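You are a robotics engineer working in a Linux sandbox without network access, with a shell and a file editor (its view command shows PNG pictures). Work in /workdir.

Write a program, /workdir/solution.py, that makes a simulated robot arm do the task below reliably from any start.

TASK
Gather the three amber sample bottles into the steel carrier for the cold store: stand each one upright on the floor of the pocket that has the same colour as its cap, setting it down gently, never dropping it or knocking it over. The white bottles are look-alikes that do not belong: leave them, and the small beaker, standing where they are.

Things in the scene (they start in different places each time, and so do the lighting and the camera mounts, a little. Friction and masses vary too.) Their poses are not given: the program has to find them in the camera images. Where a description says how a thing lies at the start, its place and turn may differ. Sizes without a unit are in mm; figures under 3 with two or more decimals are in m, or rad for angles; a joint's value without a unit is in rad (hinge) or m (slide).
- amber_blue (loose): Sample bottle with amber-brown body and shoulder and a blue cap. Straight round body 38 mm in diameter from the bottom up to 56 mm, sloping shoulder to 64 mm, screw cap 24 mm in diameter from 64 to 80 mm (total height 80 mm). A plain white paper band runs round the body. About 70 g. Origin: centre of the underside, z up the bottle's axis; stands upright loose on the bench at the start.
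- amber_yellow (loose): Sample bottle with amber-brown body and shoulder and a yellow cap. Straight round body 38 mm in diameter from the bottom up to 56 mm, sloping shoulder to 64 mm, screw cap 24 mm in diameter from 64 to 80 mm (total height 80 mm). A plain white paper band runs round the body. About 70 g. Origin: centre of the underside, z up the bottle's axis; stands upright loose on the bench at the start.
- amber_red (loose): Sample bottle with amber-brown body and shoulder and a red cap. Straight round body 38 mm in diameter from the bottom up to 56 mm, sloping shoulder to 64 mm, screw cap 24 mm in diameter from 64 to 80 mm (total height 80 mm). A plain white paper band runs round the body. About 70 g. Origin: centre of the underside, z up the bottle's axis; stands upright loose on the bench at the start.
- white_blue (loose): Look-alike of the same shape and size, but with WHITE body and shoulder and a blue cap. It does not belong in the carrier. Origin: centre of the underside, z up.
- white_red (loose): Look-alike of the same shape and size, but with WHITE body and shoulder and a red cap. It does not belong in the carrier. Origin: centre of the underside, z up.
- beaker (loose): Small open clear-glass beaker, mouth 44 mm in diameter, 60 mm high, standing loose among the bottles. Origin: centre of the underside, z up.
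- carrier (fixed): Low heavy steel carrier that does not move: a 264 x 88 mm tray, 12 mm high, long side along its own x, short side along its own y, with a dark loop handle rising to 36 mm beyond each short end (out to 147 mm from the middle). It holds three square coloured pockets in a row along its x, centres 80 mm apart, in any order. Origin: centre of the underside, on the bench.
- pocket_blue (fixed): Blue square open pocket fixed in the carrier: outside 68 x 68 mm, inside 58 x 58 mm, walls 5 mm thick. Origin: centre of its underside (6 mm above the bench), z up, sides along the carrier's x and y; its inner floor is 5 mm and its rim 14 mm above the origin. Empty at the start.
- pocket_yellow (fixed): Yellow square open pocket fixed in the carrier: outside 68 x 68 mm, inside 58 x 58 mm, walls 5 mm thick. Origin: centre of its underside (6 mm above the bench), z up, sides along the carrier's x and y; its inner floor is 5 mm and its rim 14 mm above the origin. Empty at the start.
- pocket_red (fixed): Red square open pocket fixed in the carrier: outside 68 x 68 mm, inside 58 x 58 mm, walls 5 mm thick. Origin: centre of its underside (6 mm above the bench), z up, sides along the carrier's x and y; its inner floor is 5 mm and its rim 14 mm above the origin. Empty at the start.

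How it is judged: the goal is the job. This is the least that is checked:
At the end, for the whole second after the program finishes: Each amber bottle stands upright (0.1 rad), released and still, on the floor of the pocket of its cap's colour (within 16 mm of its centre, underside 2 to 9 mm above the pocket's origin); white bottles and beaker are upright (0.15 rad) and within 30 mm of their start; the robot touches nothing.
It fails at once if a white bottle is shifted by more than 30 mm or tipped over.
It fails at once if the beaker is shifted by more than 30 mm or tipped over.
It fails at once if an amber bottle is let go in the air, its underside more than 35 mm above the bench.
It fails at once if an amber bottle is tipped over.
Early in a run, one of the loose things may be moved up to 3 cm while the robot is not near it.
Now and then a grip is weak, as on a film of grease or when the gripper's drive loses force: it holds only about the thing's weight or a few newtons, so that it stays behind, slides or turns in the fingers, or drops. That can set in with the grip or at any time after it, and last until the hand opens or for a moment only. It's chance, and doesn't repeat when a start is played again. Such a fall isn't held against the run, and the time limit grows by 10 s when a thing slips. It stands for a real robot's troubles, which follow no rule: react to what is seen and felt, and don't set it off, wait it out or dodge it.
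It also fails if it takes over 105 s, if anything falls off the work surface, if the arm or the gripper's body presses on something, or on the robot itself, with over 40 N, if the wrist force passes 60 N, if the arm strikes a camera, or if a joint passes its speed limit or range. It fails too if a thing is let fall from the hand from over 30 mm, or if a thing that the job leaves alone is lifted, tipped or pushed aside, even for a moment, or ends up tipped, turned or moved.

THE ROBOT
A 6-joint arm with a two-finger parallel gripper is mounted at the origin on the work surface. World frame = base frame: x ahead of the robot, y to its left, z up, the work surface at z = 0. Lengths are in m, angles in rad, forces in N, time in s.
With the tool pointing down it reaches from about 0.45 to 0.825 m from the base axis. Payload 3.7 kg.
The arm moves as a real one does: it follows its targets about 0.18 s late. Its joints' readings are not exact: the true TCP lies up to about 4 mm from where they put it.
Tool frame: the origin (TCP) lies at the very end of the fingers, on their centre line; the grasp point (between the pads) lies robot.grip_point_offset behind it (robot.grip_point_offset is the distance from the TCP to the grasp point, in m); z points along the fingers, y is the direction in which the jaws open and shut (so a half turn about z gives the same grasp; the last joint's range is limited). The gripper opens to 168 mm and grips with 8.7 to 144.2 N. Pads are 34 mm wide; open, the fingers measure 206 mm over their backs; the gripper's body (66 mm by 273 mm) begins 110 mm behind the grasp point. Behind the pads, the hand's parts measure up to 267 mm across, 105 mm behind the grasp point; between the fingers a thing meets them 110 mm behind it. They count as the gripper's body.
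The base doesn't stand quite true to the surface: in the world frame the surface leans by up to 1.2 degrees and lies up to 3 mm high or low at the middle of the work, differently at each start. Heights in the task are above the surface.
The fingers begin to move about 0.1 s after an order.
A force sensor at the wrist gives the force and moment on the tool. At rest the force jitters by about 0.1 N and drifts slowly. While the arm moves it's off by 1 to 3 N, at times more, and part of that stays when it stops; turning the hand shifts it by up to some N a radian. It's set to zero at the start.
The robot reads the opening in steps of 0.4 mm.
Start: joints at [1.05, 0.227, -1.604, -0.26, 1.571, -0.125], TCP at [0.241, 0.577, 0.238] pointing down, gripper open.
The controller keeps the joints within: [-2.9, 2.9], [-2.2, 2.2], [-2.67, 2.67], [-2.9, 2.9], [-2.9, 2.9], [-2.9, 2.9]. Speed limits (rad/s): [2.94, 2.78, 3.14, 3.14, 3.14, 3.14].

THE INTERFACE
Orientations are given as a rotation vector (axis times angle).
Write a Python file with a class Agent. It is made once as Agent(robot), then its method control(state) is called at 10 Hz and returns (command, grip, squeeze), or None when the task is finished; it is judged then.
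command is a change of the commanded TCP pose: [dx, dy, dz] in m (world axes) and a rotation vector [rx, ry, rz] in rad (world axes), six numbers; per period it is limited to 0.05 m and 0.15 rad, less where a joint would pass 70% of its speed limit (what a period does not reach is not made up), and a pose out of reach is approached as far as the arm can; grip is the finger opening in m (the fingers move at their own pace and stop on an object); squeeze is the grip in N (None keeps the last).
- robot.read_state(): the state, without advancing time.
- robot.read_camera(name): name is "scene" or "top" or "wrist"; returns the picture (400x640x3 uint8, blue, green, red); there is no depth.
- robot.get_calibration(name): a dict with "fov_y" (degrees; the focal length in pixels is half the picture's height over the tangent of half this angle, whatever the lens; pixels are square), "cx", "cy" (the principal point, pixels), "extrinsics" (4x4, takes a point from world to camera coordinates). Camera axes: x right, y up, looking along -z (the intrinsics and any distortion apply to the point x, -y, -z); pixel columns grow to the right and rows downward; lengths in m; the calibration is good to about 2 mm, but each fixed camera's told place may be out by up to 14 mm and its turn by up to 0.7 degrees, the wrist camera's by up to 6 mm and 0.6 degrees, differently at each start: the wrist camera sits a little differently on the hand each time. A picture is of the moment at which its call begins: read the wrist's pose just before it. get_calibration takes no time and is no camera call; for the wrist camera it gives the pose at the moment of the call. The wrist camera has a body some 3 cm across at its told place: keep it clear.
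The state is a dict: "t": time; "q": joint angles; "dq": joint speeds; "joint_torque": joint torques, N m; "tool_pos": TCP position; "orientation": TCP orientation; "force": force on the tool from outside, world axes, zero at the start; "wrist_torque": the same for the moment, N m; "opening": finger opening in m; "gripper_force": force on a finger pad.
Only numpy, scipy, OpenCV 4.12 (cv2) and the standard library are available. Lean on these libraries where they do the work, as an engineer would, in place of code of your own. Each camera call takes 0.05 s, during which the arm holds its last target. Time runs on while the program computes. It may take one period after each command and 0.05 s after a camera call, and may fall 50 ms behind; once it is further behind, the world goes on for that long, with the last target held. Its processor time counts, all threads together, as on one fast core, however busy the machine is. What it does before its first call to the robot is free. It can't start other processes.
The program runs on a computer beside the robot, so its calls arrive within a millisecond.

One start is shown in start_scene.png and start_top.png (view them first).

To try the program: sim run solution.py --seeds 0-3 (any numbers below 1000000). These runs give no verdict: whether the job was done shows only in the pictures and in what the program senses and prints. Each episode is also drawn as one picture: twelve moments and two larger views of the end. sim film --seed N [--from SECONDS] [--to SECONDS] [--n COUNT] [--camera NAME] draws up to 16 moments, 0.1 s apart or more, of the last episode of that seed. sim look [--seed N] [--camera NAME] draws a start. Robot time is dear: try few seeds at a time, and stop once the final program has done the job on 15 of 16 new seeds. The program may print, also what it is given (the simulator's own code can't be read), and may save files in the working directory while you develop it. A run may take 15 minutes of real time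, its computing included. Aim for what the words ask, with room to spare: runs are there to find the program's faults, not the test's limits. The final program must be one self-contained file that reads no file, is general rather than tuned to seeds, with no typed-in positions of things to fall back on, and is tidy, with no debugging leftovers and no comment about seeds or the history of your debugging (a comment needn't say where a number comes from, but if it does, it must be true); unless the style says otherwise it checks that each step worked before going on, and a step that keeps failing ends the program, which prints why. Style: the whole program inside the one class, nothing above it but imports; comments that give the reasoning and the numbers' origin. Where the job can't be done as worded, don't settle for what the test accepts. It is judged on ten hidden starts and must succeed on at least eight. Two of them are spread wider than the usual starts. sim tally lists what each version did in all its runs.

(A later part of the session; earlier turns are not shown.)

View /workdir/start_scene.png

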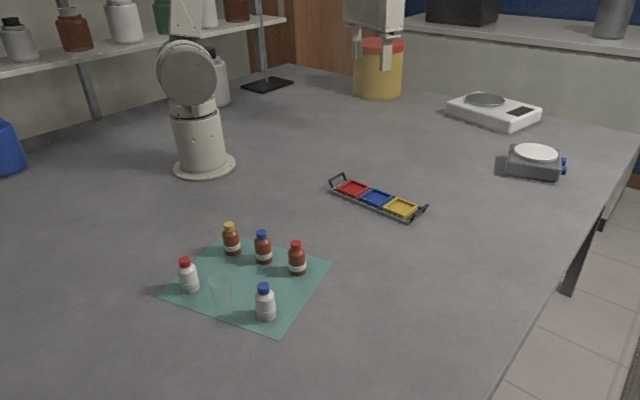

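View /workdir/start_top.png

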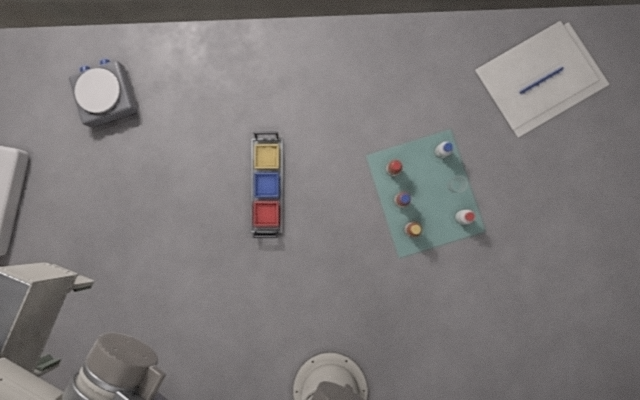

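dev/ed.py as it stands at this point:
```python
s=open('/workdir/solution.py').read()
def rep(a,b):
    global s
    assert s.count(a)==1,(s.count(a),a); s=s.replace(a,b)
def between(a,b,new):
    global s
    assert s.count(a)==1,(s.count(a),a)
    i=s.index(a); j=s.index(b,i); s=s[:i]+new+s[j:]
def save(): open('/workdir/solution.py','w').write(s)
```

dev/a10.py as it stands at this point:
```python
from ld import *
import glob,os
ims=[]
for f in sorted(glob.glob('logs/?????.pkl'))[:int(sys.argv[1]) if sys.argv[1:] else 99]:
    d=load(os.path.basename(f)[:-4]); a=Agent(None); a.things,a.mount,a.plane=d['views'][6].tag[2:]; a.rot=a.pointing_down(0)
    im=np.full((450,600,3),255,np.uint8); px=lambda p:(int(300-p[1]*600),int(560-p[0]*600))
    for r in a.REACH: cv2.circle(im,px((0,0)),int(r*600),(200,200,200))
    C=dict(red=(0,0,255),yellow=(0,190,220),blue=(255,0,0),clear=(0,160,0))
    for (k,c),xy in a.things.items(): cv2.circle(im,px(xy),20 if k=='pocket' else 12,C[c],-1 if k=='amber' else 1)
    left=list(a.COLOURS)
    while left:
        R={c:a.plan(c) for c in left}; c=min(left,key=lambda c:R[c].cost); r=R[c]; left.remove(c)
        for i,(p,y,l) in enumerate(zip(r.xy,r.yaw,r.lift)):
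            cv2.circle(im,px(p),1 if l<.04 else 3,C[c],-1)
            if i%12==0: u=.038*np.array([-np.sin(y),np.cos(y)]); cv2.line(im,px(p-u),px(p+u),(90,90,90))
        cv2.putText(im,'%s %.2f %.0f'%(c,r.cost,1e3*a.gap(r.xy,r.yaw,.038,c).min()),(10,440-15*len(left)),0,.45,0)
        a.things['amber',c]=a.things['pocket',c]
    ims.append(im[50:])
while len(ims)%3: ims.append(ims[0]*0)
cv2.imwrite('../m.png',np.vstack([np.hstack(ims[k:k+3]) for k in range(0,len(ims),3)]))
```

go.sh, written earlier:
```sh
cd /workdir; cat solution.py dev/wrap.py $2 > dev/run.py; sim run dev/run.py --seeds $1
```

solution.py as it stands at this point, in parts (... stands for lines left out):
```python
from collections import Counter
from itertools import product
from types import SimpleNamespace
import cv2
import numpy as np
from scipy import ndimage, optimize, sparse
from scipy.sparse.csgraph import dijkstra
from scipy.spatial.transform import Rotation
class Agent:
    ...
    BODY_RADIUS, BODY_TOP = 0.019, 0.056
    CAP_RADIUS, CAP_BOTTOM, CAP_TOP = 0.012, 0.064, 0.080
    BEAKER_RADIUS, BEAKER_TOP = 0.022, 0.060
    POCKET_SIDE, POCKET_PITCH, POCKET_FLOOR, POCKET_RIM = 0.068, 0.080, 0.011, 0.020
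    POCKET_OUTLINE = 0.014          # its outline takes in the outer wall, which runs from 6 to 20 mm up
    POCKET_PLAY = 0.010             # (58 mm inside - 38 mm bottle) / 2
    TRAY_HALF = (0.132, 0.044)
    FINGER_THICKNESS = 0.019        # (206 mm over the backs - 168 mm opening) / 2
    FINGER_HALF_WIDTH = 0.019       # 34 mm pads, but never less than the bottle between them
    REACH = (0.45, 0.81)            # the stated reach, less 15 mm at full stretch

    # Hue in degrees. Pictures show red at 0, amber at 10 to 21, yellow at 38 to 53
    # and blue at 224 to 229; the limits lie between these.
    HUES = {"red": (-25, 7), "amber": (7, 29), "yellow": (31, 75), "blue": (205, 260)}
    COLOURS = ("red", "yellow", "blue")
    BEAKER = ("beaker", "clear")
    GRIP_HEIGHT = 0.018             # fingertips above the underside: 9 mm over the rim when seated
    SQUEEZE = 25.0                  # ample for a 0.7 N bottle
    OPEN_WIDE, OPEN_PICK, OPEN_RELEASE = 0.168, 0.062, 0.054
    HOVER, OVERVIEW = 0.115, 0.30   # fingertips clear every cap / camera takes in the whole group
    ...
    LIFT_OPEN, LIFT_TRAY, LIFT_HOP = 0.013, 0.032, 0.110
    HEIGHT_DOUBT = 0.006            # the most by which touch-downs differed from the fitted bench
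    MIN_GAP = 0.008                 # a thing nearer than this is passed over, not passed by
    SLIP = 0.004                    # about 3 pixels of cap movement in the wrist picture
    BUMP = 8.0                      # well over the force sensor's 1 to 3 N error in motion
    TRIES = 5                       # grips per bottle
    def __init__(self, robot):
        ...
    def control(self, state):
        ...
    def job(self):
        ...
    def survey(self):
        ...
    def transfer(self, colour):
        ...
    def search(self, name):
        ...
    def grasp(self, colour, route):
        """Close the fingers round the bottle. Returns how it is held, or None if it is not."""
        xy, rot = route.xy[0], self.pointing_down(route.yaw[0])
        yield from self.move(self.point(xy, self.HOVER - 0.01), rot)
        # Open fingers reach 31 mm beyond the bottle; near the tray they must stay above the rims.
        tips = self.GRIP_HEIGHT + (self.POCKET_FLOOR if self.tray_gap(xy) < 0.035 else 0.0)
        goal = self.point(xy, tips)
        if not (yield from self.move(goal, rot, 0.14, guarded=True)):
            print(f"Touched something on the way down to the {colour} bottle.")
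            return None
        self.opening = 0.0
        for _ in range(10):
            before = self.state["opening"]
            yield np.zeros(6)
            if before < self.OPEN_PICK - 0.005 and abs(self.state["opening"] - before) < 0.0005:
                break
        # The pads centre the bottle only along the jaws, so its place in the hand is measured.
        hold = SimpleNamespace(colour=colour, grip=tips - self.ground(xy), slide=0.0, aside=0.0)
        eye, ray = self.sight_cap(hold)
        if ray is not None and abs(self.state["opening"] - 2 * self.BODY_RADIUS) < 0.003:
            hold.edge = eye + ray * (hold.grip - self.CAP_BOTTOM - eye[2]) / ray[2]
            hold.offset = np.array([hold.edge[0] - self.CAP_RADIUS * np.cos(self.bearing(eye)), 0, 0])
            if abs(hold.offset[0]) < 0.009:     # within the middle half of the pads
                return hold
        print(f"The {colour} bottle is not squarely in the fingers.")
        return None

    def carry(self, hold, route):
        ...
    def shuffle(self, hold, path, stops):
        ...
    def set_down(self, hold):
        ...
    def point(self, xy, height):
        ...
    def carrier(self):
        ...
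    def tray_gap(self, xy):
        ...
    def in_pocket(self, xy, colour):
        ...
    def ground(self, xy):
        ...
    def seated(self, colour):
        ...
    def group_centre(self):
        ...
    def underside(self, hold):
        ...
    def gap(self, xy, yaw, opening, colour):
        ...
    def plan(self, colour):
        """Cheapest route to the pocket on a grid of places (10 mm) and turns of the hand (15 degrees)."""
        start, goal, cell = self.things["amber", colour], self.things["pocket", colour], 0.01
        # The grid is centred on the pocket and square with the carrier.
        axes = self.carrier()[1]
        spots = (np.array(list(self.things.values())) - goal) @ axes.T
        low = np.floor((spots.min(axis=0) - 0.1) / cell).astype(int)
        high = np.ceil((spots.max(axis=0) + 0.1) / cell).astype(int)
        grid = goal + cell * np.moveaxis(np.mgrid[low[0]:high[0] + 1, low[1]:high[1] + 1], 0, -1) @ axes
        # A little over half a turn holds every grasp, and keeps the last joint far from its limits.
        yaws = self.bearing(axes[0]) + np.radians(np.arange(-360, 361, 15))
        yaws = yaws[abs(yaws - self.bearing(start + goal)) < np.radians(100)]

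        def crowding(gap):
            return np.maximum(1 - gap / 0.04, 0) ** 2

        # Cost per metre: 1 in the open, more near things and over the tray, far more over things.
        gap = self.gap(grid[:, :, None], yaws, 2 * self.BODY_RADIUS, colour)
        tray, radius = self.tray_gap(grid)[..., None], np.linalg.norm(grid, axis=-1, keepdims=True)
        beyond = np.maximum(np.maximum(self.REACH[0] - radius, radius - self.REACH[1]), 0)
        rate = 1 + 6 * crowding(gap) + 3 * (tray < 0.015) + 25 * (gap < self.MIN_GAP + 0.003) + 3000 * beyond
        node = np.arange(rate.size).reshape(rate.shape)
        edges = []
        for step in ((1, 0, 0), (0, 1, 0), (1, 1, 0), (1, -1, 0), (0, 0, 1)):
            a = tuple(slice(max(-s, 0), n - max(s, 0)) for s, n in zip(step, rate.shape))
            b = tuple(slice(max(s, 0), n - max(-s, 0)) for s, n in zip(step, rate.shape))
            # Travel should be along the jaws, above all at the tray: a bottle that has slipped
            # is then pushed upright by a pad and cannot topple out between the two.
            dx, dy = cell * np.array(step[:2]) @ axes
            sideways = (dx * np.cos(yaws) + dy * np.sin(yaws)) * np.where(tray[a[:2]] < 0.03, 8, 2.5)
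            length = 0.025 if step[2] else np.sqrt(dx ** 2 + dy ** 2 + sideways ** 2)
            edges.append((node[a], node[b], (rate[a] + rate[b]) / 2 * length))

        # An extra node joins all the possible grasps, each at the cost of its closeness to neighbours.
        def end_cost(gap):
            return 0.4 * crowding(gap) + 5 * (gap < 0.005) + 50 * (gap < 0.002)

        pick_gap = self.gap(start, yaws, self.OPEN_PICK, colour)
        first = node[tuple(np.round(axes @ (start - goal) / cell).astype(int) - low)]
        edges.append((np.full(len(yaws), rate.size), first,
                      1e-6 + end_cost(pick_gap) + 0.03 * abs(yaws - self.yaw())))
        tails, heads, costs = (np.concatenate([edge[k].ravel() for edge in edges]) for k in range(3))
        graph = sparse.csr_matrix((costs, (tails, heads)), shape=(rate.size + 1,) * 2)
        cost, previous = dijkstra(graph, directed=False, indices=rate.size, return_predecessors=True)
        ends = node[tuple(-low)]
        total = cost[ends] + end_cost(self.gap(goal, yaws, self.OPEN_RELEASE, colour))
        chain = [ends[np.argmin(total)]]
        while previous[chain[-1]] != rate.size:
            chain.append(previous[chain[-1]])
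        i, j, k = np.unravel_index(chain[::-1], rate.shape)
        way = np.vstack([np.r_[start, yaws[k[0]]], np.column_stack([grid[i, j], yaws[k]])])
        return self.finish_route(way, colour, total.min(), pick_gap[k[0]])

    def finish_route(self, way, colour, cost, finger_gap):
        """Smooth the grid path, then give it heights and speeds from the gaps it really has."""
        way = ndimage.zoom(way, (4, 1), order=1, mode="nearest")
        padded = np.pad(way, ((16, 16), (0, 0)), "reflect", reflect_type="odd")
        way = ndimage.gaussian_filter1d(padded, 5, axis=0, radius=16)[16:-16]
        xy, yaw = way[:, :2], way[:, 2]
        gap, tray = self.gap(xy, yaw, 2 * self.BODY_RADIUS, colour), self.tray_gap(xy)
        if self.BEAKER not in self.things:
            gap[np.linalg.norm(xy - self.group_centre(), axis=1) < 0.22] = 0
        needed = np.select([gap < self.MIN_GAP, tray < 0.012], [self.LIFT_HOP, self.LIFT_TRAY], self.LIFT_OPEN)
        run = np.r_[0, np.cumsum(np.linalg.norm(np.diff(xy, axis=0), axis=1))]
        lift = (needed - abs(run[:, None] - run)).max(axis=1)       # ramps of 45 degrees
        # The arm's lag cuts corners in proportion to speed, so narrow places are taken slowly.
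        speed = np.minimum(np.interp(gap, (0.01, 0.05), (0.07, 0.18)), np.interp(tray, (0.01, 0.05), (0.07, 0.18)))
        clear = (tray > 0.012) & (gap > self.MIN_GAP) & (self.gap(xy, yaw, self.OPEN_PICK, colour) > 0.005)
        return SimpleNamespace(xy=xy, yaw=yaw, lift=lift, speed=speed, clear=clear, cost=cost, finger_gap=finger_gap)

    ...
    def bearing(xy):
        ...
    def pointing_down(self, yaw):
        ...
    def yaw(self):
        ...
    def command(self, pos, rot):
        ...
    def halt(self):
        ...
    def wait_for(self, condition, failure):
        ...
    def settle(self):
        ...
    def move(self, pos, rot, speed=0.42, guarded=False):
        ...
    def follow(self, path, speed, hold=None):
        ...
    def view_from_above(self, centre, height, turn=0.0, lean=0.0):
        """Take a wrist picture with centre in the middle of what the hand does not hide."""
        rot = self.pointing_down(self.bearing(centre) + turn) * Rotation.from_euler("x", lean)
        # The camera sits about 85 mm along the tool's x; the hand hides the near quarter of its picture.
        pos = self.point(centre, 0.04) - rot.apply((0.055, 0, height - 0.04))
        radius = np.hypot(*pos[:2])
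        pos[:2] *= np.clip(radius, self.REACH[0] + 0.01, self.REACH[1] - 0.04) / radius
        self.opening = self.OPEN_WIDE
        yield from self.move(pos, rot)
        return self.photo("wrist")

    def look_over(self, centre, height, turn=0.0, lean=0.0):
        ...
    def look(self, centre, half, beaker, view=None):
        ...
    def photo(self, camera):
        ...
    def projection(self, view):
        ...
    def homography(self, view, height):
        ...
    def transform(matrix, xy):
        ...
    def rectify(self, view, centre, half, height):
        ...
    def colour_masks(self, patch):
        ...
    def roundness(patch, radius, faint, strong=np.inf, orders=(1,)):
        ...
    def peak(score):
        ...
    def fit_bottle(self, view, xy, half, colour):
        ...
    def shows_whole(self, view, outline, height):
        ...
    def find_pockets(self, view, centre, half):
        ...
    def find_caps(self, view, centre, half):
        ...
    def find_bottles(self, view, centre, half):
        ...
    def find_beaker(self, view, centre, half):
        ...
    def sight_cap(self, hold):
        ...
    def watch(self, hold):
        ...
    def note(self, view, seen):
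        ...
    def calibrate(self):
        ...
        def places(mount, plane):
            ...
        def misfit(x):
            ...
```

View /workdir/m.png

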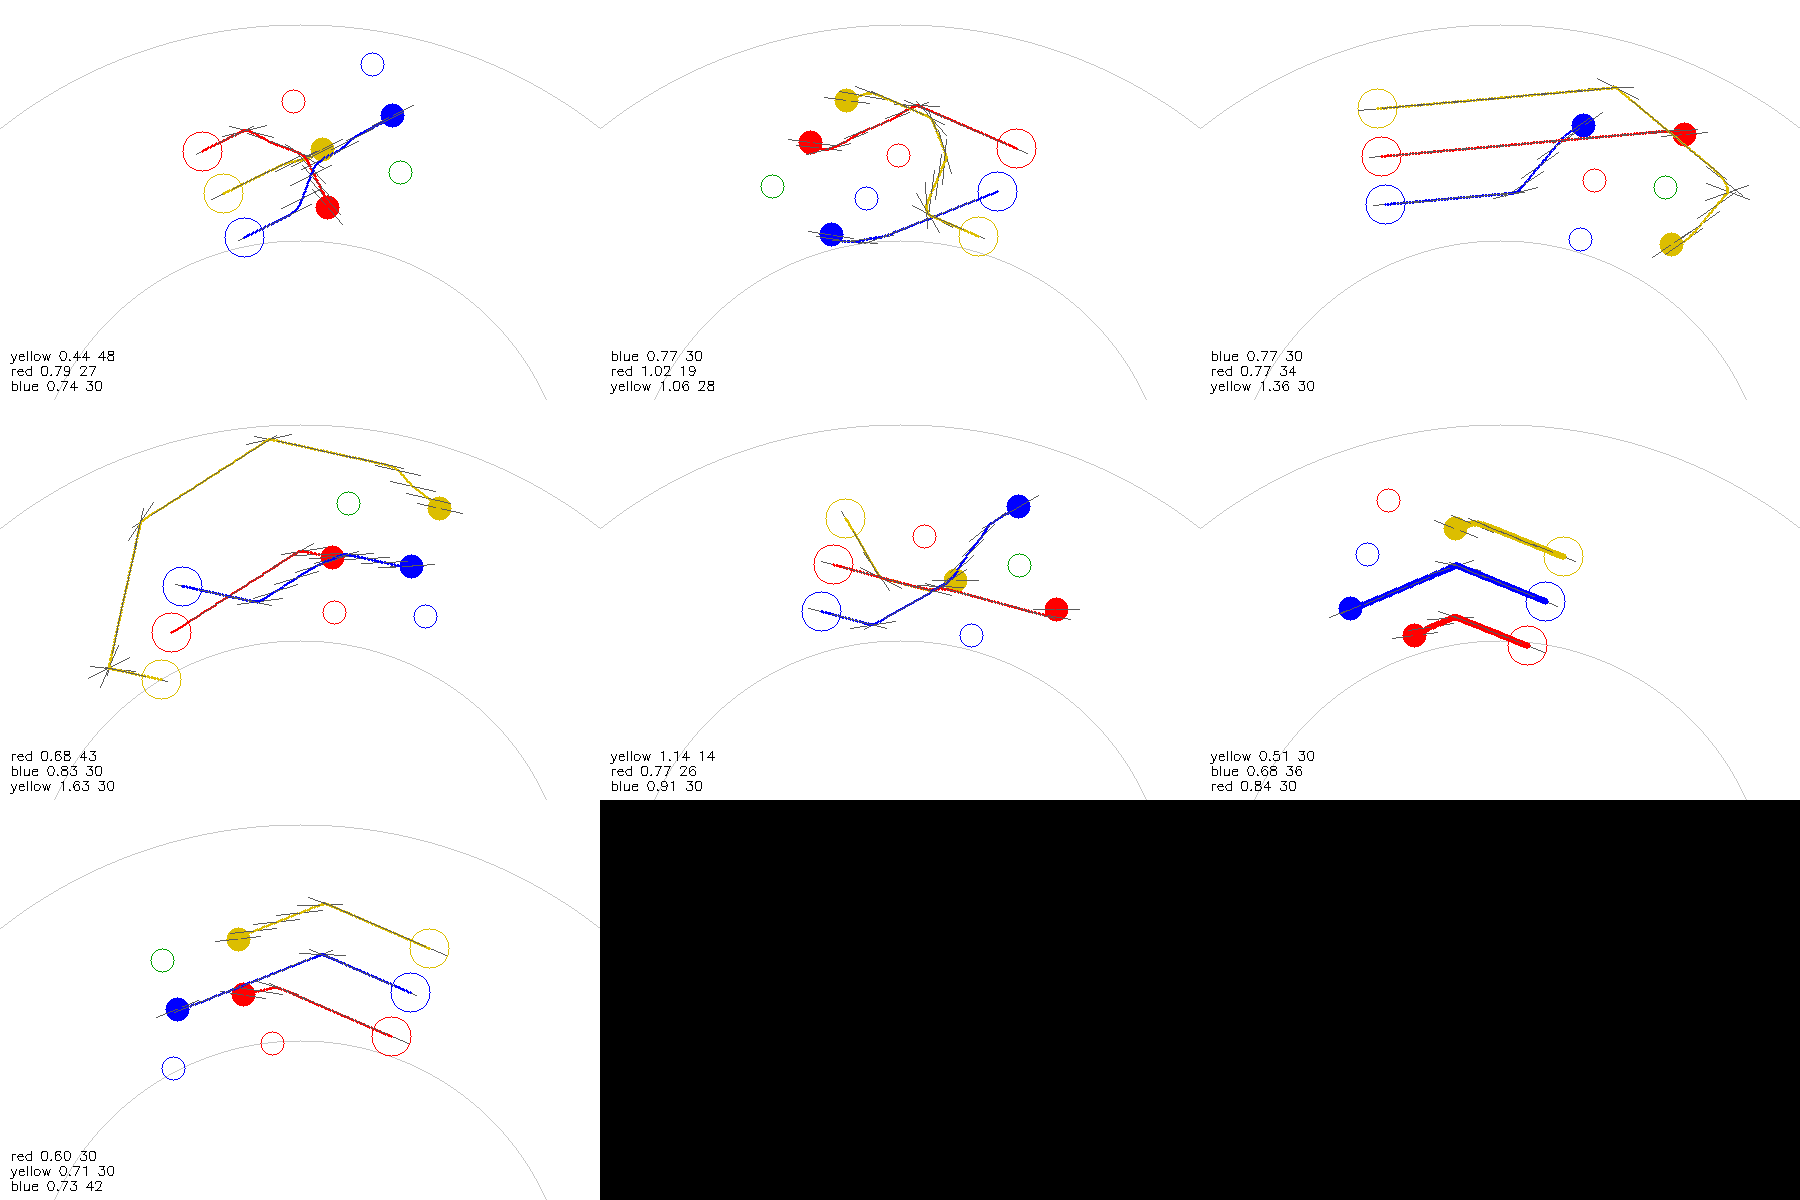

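```bash
cd /workdir/dev; python3 - <<'E'
from ed import *
rep("""        rate = 1 + 6 * crowding(gap) + 3 * (tray < 0.015) + 25 * (gap < self.MIN_GAP + 0.003) + 3000 * beyond
""","""        # The stated reach is approximate: 10 mm beyond it costs little, 30 mm more than any detour.
        rate = 1 + 6 * crowding(gap) + 3 * (tray < 0.015) + 25 * (gap < self.MIN_GAP + 0.003) + (beyond / 0.01) ** 4
""")
rep("REACH = (0.45, 0.81)            # the stated reach, less 15 mm at full stretch","REACH = (0.45, 0.80)            # the stated reach, less 25 mm at full stretch")
rep("self.REACH[1] - 0.04","self.REACH[1] - 0.03")
save()
E
cd ..; rm dev/logs/*.txt
(cat dev/inj.py; echo "PLAN=['cP','dP',None,'cM',None,'dP',None,'fP']")>dev/i.py; sh dev/go.sh 5,8 dev/i.py; tail -n 70 dev/logs/?????.txt | sed 's/| mount.*//' | grep -v look | cut -c1-20,21-400
```

```text
seed 5: ran (45.68 s, 0.58 s of it while the program computed)
  peaks (forces smoothed over 0.04 s; joint_speed as a share of its limit): {'wrist_N': 5.02, 'joint_speed': 0.46}
  printed:
    inject cP 17.3
    The red bottle slipped or was knocked at 17.8 s.
    inject dP 25.1
    The red bottle slipped or was knocked at 25.6 s.
    Stopped at 44.1 s: the red bottle is not seen standing; it may have fallen over
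    log 61727
    final {'red': array([ 0.1, -0.4]), 'yellow': array([377.9, 391.8]), 'blue': array([115.1, 365.7])}
seed 8: ran (51.89 s, 0.59 s of it while the program computed)
  peaks (forces smoothed over 0.04 s; joint_speed as a share of its limit): {'wrist_N': 5.23, 'joint_speed': 0.45}
  printed:
    inject cP 19.3
    The blue bottle slipped or was knocked at 19.8 s.
    inject dP 28.0
    The blue bottle slipped or was knocked at 28.5 s.
    Stopped at 50.3 s: the blue bottle is not seen standing; it may have fallen over
    log 03326
    final {'red': array([-256.2,  378.9]), 'yellow': array([-266.6,  507.6]), 'blue': array([-80. ,  76.2])}
seed 5 drawn, picture: /workdir/pics/film_24_5.png
seed 8 drawn, picture: /workdir/pics/film_24_8.png
2 run
==> dev/logs/03326.txt <==
14.6 grasp blue cost 0.74 fgap 59 maxlift 32 mingap 50 yaw -28..-28 r 0.55..0.64
17.2  held [-1.1] 0.037399999999999996 25.00013238284737
19.3 INJECT cP tray 15
20.6  carried 0.0 0.0 0.1 0.1 0.0 0.1 0.1 0.1 0.1 0.2 0.1 0.2 0.2 0.0 -0.1 52.1 41.4
22.5  down 44.0 44.0 44.0 43.4 42.7 41.8 41.8 41.4 41.3 41.0 40.1 | underside -11.3 [-0.4  2.8 -0.3]
24.4 grasp blue cost 0.52 fgap 45 maxlift 32 mingap 45 yaw -28..-28 r 0.55..0.56
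26.7  held [-0.8] 0.037399999999999996 24.99919429421425
28.0 INJECT dP tray -2
30.0  carried -0.1 -0.3 -0.2 -0.3 -0.3 -0.3 -0.3 -0.3 -0.4 -0.4 -1.9 -23.2
46.0  down X X X X X X X X X X X X X X X X X X X X X X X X X X X X X X X X X X X X X X X X X X X X X X X X X X X X X X X X X X X X X X X X X X X X X X X X X X X X X X X X X X X X X X X X X X X X X X X X X X X X X X X X X | underside 4.7 [-0.2  2.7 -0. ]

==> dev/logs/61727.txt <==
12.7 grasp red cost 0.68 fgap 48 maxlift 32 mingap 44 yaw 3..33 r 0.51..0.60
15.1  held [-1.8] 0.037399999999999996 24.98996827751398
17.3 INJECT cP tray 13
18.6  carried 0.1 -0.2 0.2 0.5 0.4 0.5 0.3 -0.2 -0.2 -0.1 0.1 -0.0 -0.2 0.2 1.0 0.9 22.6 17.0
19.9  down 15.2 3.7 3.9 | underside 17.0 [ 0.8 -0.3 -0.2]
21.8 grasp red cost 0.49 fgap 56 maxlift 32 mingap 51 yaw 33..33 r 0.51..0.53
24.1  held [-2.1] 0.037399999999999996 24.9989178677788
25.1 INJECT dP tray -3
27.7  carried 0.2 0.2 0.2 0.7 0.8 1.0 1.4 2.1 -7.1 X
39.9  down X X X X X X X X X X X X X X X X X X X X X X X X X X X X X X X X X X X X X X X X X X X X X X X X X X X X X X X X X X X X X X X X X X X X X X X X X X X X X X X X | underside -0.3 [ 0.6 -0.1  0.2]
```

```bash
cd /workdir; sim film --seed 8 --from 27.8 --to 30.1 --n 16 --camera wrist;  sim film --seed 5 --from 24.9 --to 27.2 --n 16 --camera scene
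```

```text
picture: /workdir/pics/part_1_8.png
picture: /workdir/pics/part_2_5.png
```

View /workdir/pics/part_1_8.png

View /workdir/pics/part_2_5.png

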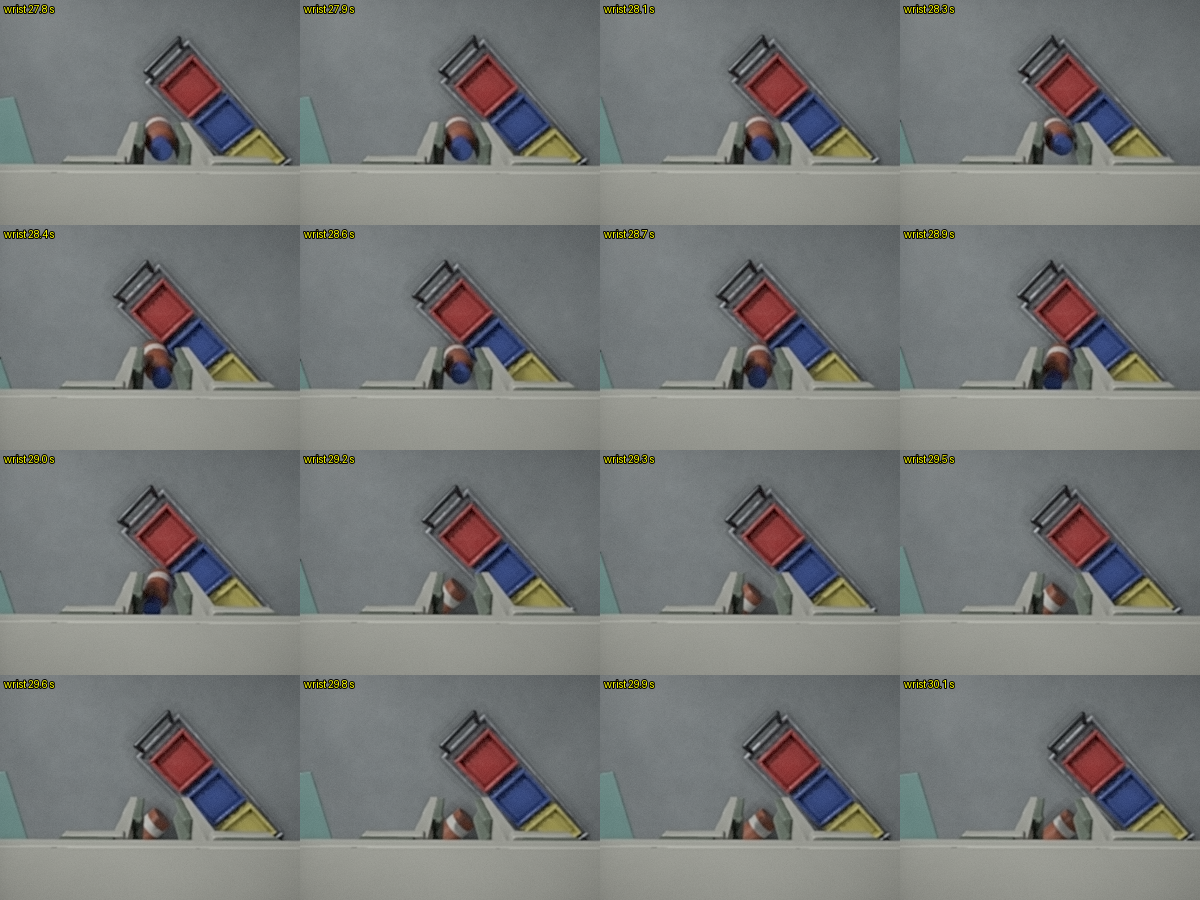

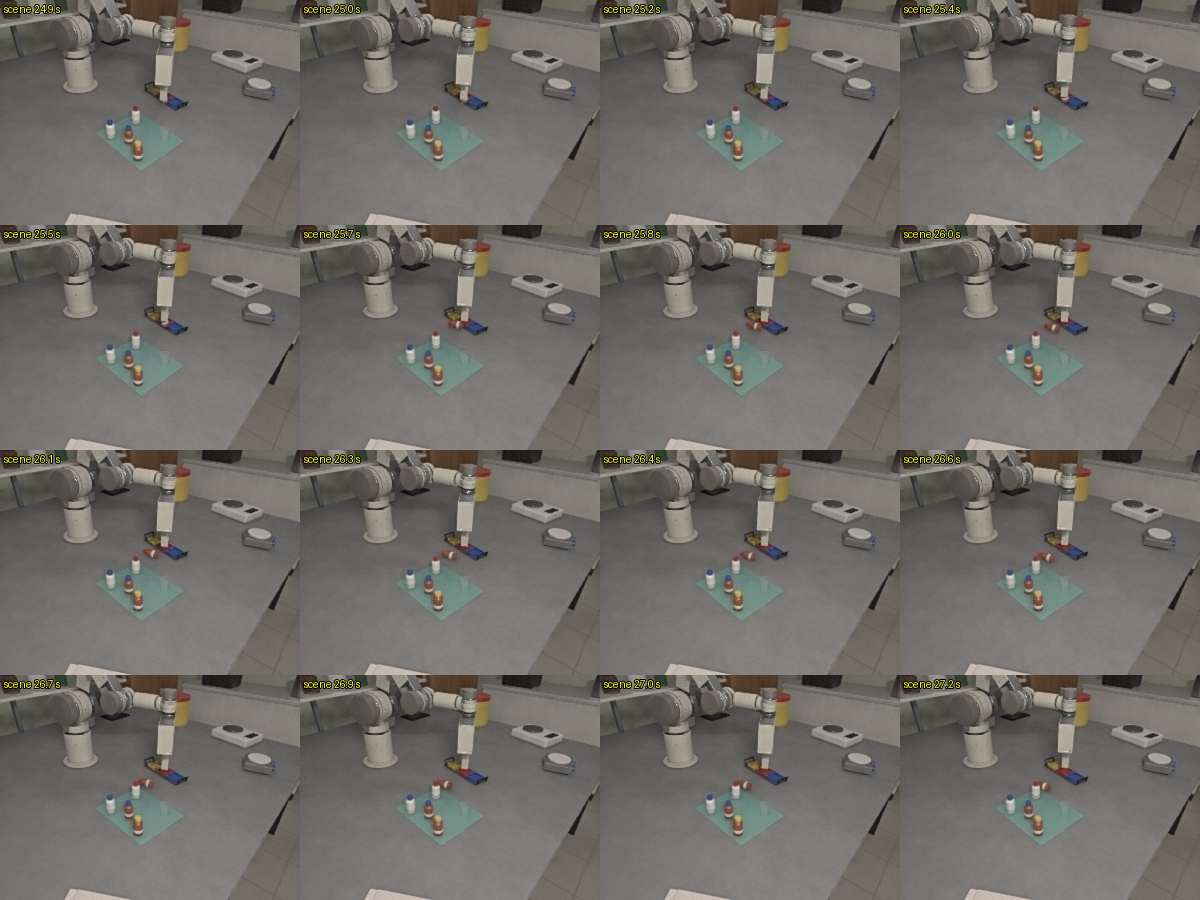

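```bash
cd /workdir/dev; python3 - <<'E'
from ed import *
rep("""        # The stated reach is approximate: 10 mm beyond it costs little, 30 mm more than any detour.
        rate = 1 + 6 * crowding(gap) + 3 * (tray < 0.015) + 25 * (gap < self.MIN_GAP + 0.003) + (beyond / 0.01) ** 4
""","""        rate = 1 + 6 * crowding(gap) + 25 * (gap < self.MIN_GAP + 0.003)
        # The jaws should cross the tray's side squarely: a bottle that slips onto it then leans on a pad.
        rate += (tray < 0.015) * (3 + 25 * np.sin(yaws - self.bearing(axes[0])) ** 2)
        # The stated reach is approximate: 10 mm beyond it costs little, 30 mm more than any detour.
        rate += (beyond / 0.01) ** 4
""")
rep("""        # Open fingers reach 31 mm beyond the bottle; near the tray they must stay above the rims.
        tips = self.GRIP_HEIGHT + (self.POCKET_FLOOR if self.tray_gap(xy) < 0.035 else 0.0)
""","""        # Open fingers reach 31 mm beyond the bottle, and the rims begin 10 mm within the tray.
        tips = self.GRIP_HEIGHT + (self.POCKET_FLOOR if self.tray_gap(xy) < 0.025 else 0.0)
""")
rep("clear = (tray > 0.012)","clear = (tray > 0.03)")
rep("tray[a[:2]] < 0.03,","tray[a[:2]] < 0.035,")
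save()
E
python3 a10.py; cd ..; rm dev/logs/*.txt
sh dev/go.sh 5,8 dev/i.py; tail -n 70 dev/logs/?????.txt | sed 's/| mount.*//' | grep -v look | cut -c1-20,21-400
```

View /workdir/m.png

```text
seed 5: ran (88.69 s, 0.84 s of it while the program computed)
  peaks (forces smoothed over 0.04 s; joint_speed as a share of its limit): {'wrist_N': 24.44, 'joint_speed': 0.46}
  printed:
    inject cP 17.5
    The red bottle slipped or was knocked at 18.0 s.
    inject dP 28.4
    The red bottle slipped or was knocked at 28.8 s.
    inject cM 51.0
    The blue bottle slipped or was knocked at 51.5 s.
    inject dP 80.7
    The yellow bottle slipped or was knocked at 81.2 s.
    Done: the three amber bottles stand in their pockets.
    log 61727
    final {'red': array([ 0.7, -0.5]), 'yellow': array([-0.3,  0.3]), 'blue': array([ 1.3, -0.4])}
seed 8: stopped at 60.56 s: the force at the wrist passed 60 N (60.56 s, 0.46 s of it while the program computed)
  peaks (forces smoothed over 0.04 s; joint_speed as a share of its limit): {'wrist_N': 60.14, 'joint_speed': 0.45}
  printed:
    inject cP 20.1
    The blue bottle slipped or was knocked at 20.5 s.
    inject dP 32.2
    The blue bottle slipped or was knocked at 32.7 s.
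    inject cM 55.7
    The red bottle slipped or was knocked at 56.1 s.
seed 5 drawn, picture: /workdir/pics/film_26_5.png
seed 8 drawn, picture: /workdir/pics/film_26_8.png
2 run
12.6 grasp red cost 0.68 fgap 37 maxlift 32 mingap 39 yaw 18..-12 r 0.47..0.59
15.0  held [-1.6] 0.037399999999999996 24.995763301849365
17.5 INJECT cP tray 18
21.0  carried -0.2 -0.2 0.2 0.5 0.1 -0.2 -0.2 0.1 0.2 0.2 0.0 -0.1 0.1 0.1 0.4 0.2 0.1 0.3 24.9 26.3
22.3  down 15.6 10.6 10.5 | underside 10.6 [ 0.8  0.4 -0.3]
25.1 grasp red cost 0.37 fgap 96 maxlift 32 mingap 99 yaw -12..-12 r 0.46..0.51
27.5  held [-1.5] 0.037399999999999996 24.99201536178589
28.4 INJECT dP tray 3
30.5  carried -0.1 0.1 -0.0 -0.1 -0.1 -0.0 0.1 8.3 10.6
31.8  down 24.5 21.7 21.5 21.1 | underside 8.1 [ 1.  -0.4  1.4]
33.7 grasp red cost 0.31 fgap 107 maxlift 32 mingap 108 yaw -12..-12 r 0.47..0.51
36.0  held [-1.5] 0.037399999999999996 24.99227464199066
37.8  carried -0.2 -0.1 -0.1 0.0 -0.0 0.0 -0.4 -0.0 -0.1 -0.1 -0.1 0.2
40.5  down 0.1 0.0 0.2 0.3 0.2 0.1 -0.1 0.2 0.0 0.1 0.1 -0.1 | underside 12.5 [-1.5 -2.1 11.8]
45.2 grasp blue cost 0.83 fgap 41 maxlift 32 mingap 30 yaw -12..-12 r 0.52..0.60
47.6  held [-1.6] 0.037399999999999996 24.993755221366882
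51.0 INJECT cM tray 16
52.8  carried -0.2 -0.1 -0.1 -0.1 -0.1 -0.0 -0.1 -0.0 -0.4 -0.2 0.1 0.1 0.0 0.1 0.1 -0.1 -0.0 -0.1 -0.0 -0.2 0.0 -0.1 0.1 0.1 30.3 31.9
53.8  down 32.1 31.9 32.0 32.0 32.0 | underside 1.1 [ 0.6 -1.8  9.2]
55.7 grasp blue cost 0.38 fgap 36 maxlift 32 mingap 30 yaw -12..-12 r 0.53..0.57
58.1  held [-1.4] 0.037399999999999996 24.993962198495865
59.9  carried -0.1 -0.1 -0.1 -0.1 0.1 0.0 -0.0 -0.0 0.1 -0.0 -0.1 -0.0
62.5  down -0.0 0.0 -0.0 -0.0 -0.1 -0.1 0.0 -0.0 -0.0 -0.1 -0.1 -0.1 | underside 12.4 [-0.9 -1.4  8.3]
67.4 grasp yellow cost 1.59 fgap 78 maxlift 32 mingap 30 yaw -12..-12 r 0.45..0.79
69.8  held [-1.5] 0.037399999999999996 24.991491436958313
80.7 INJECT dP tray -3
82.6  carried -0.1 -0.1 -0.0 0.1 -0.0 -0.1 0.0 -0.2 -0.1 -0.0 -0.1 -0.0 0.1 -0.0 0.0 0.1 0.6 0.6 0.6 0.8 0.8 1.0 1.1 1.1 1.1 1.0 1.1 1.2 1.1 1.4 1.6 1.3 1.0 0.9 0.8 0.5 0.3 0.4 0.4 0.4 0.2 0.1 0.2 0.2 0.2 0.3 0.2 0.3 0.0 0.3 0.2 0.1 0.2 0.2 0.3 0.6 0.5 0.5 0.3 0.4 0.5 0.7 1.1 1.0 0.9 0.6 0.5 0.6 0.4 0.4 0.4 0.5 0.4 0.4 12.5 11.4
84.3  down 18.4 18.6 18.5 17.7 17.0 16.6 16.1 15.7 15.1 14.6 | underside 14.6 [ 1.3 -0.5  0.2]
```

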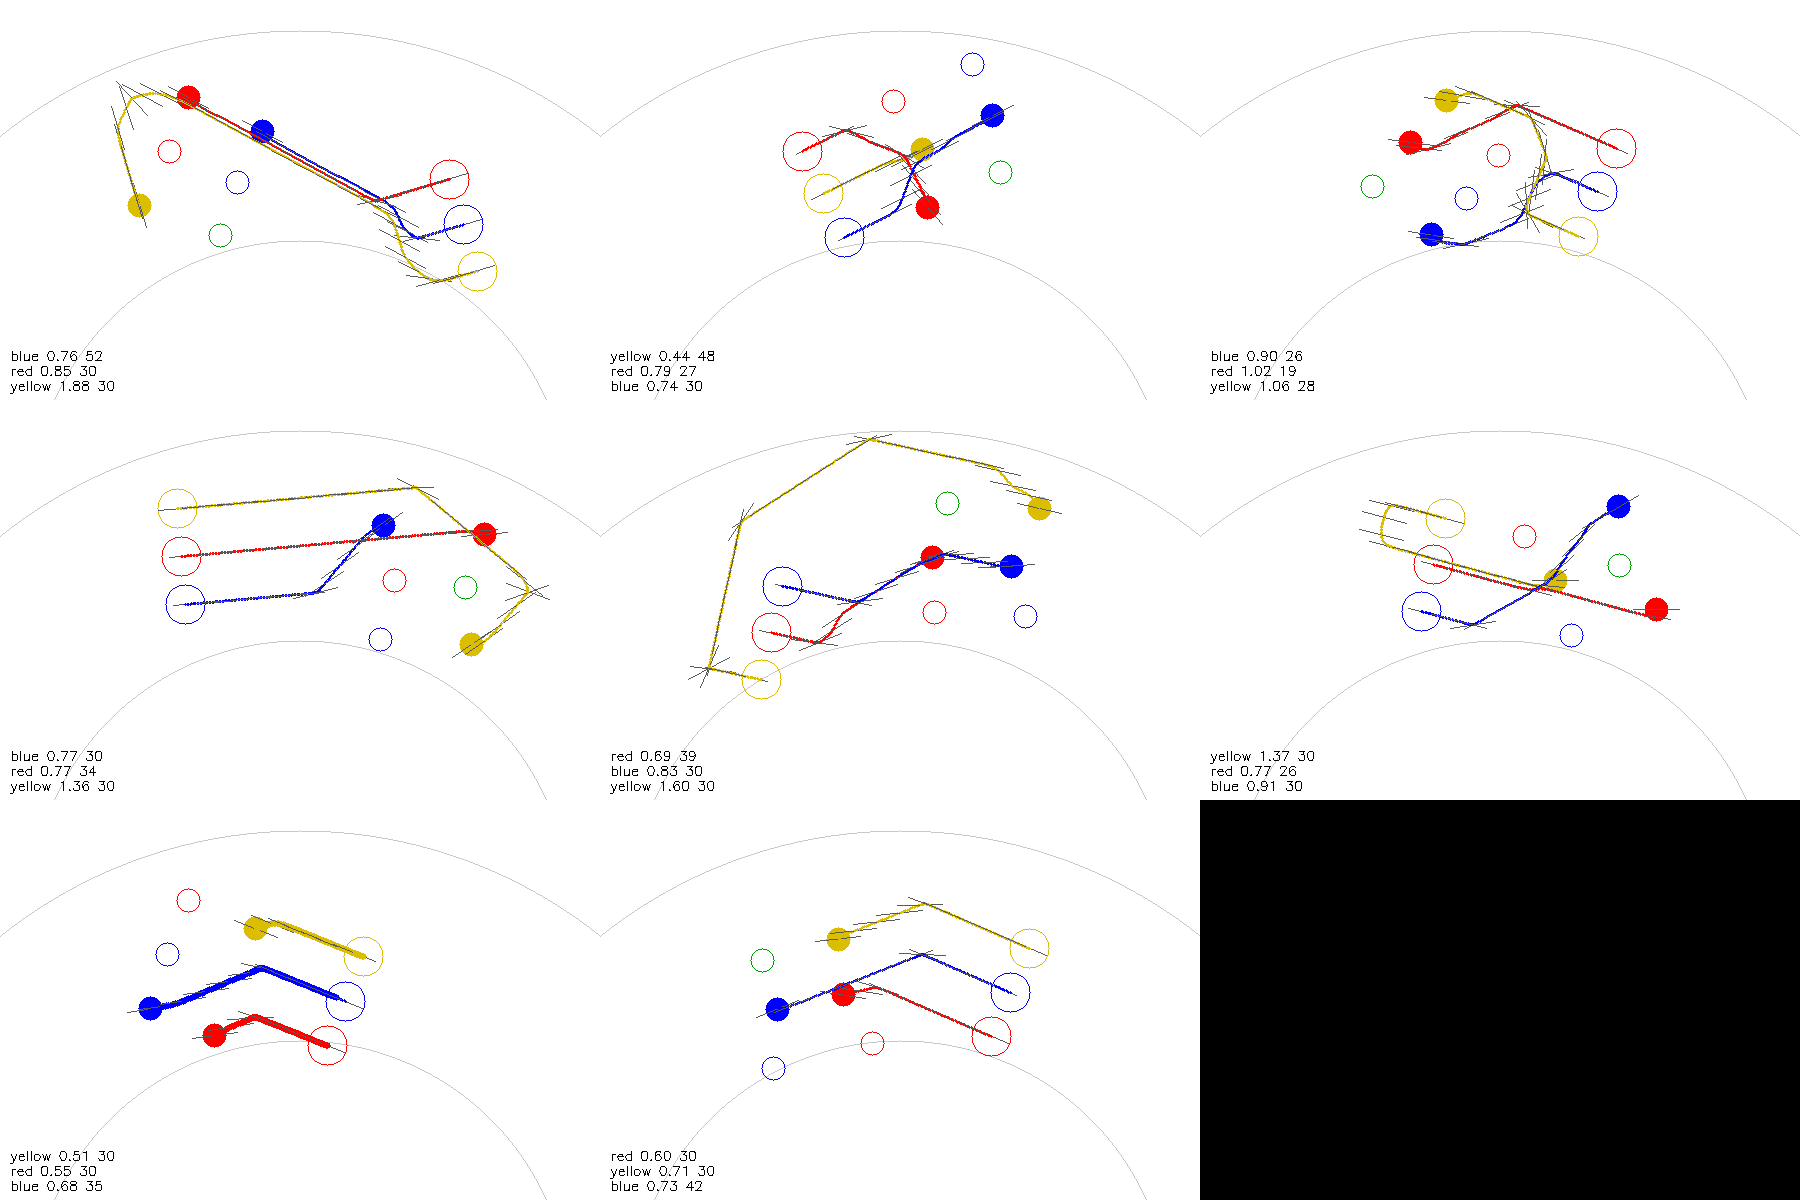

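```bash
cd /workdir; sim film --seed 8 --from 55.6 --to 60.6 --n 16 --camera wrist
```

View /workdir/pics/part_3_8.png

```text
picture: /workdir/pics/part_3_8.png
```

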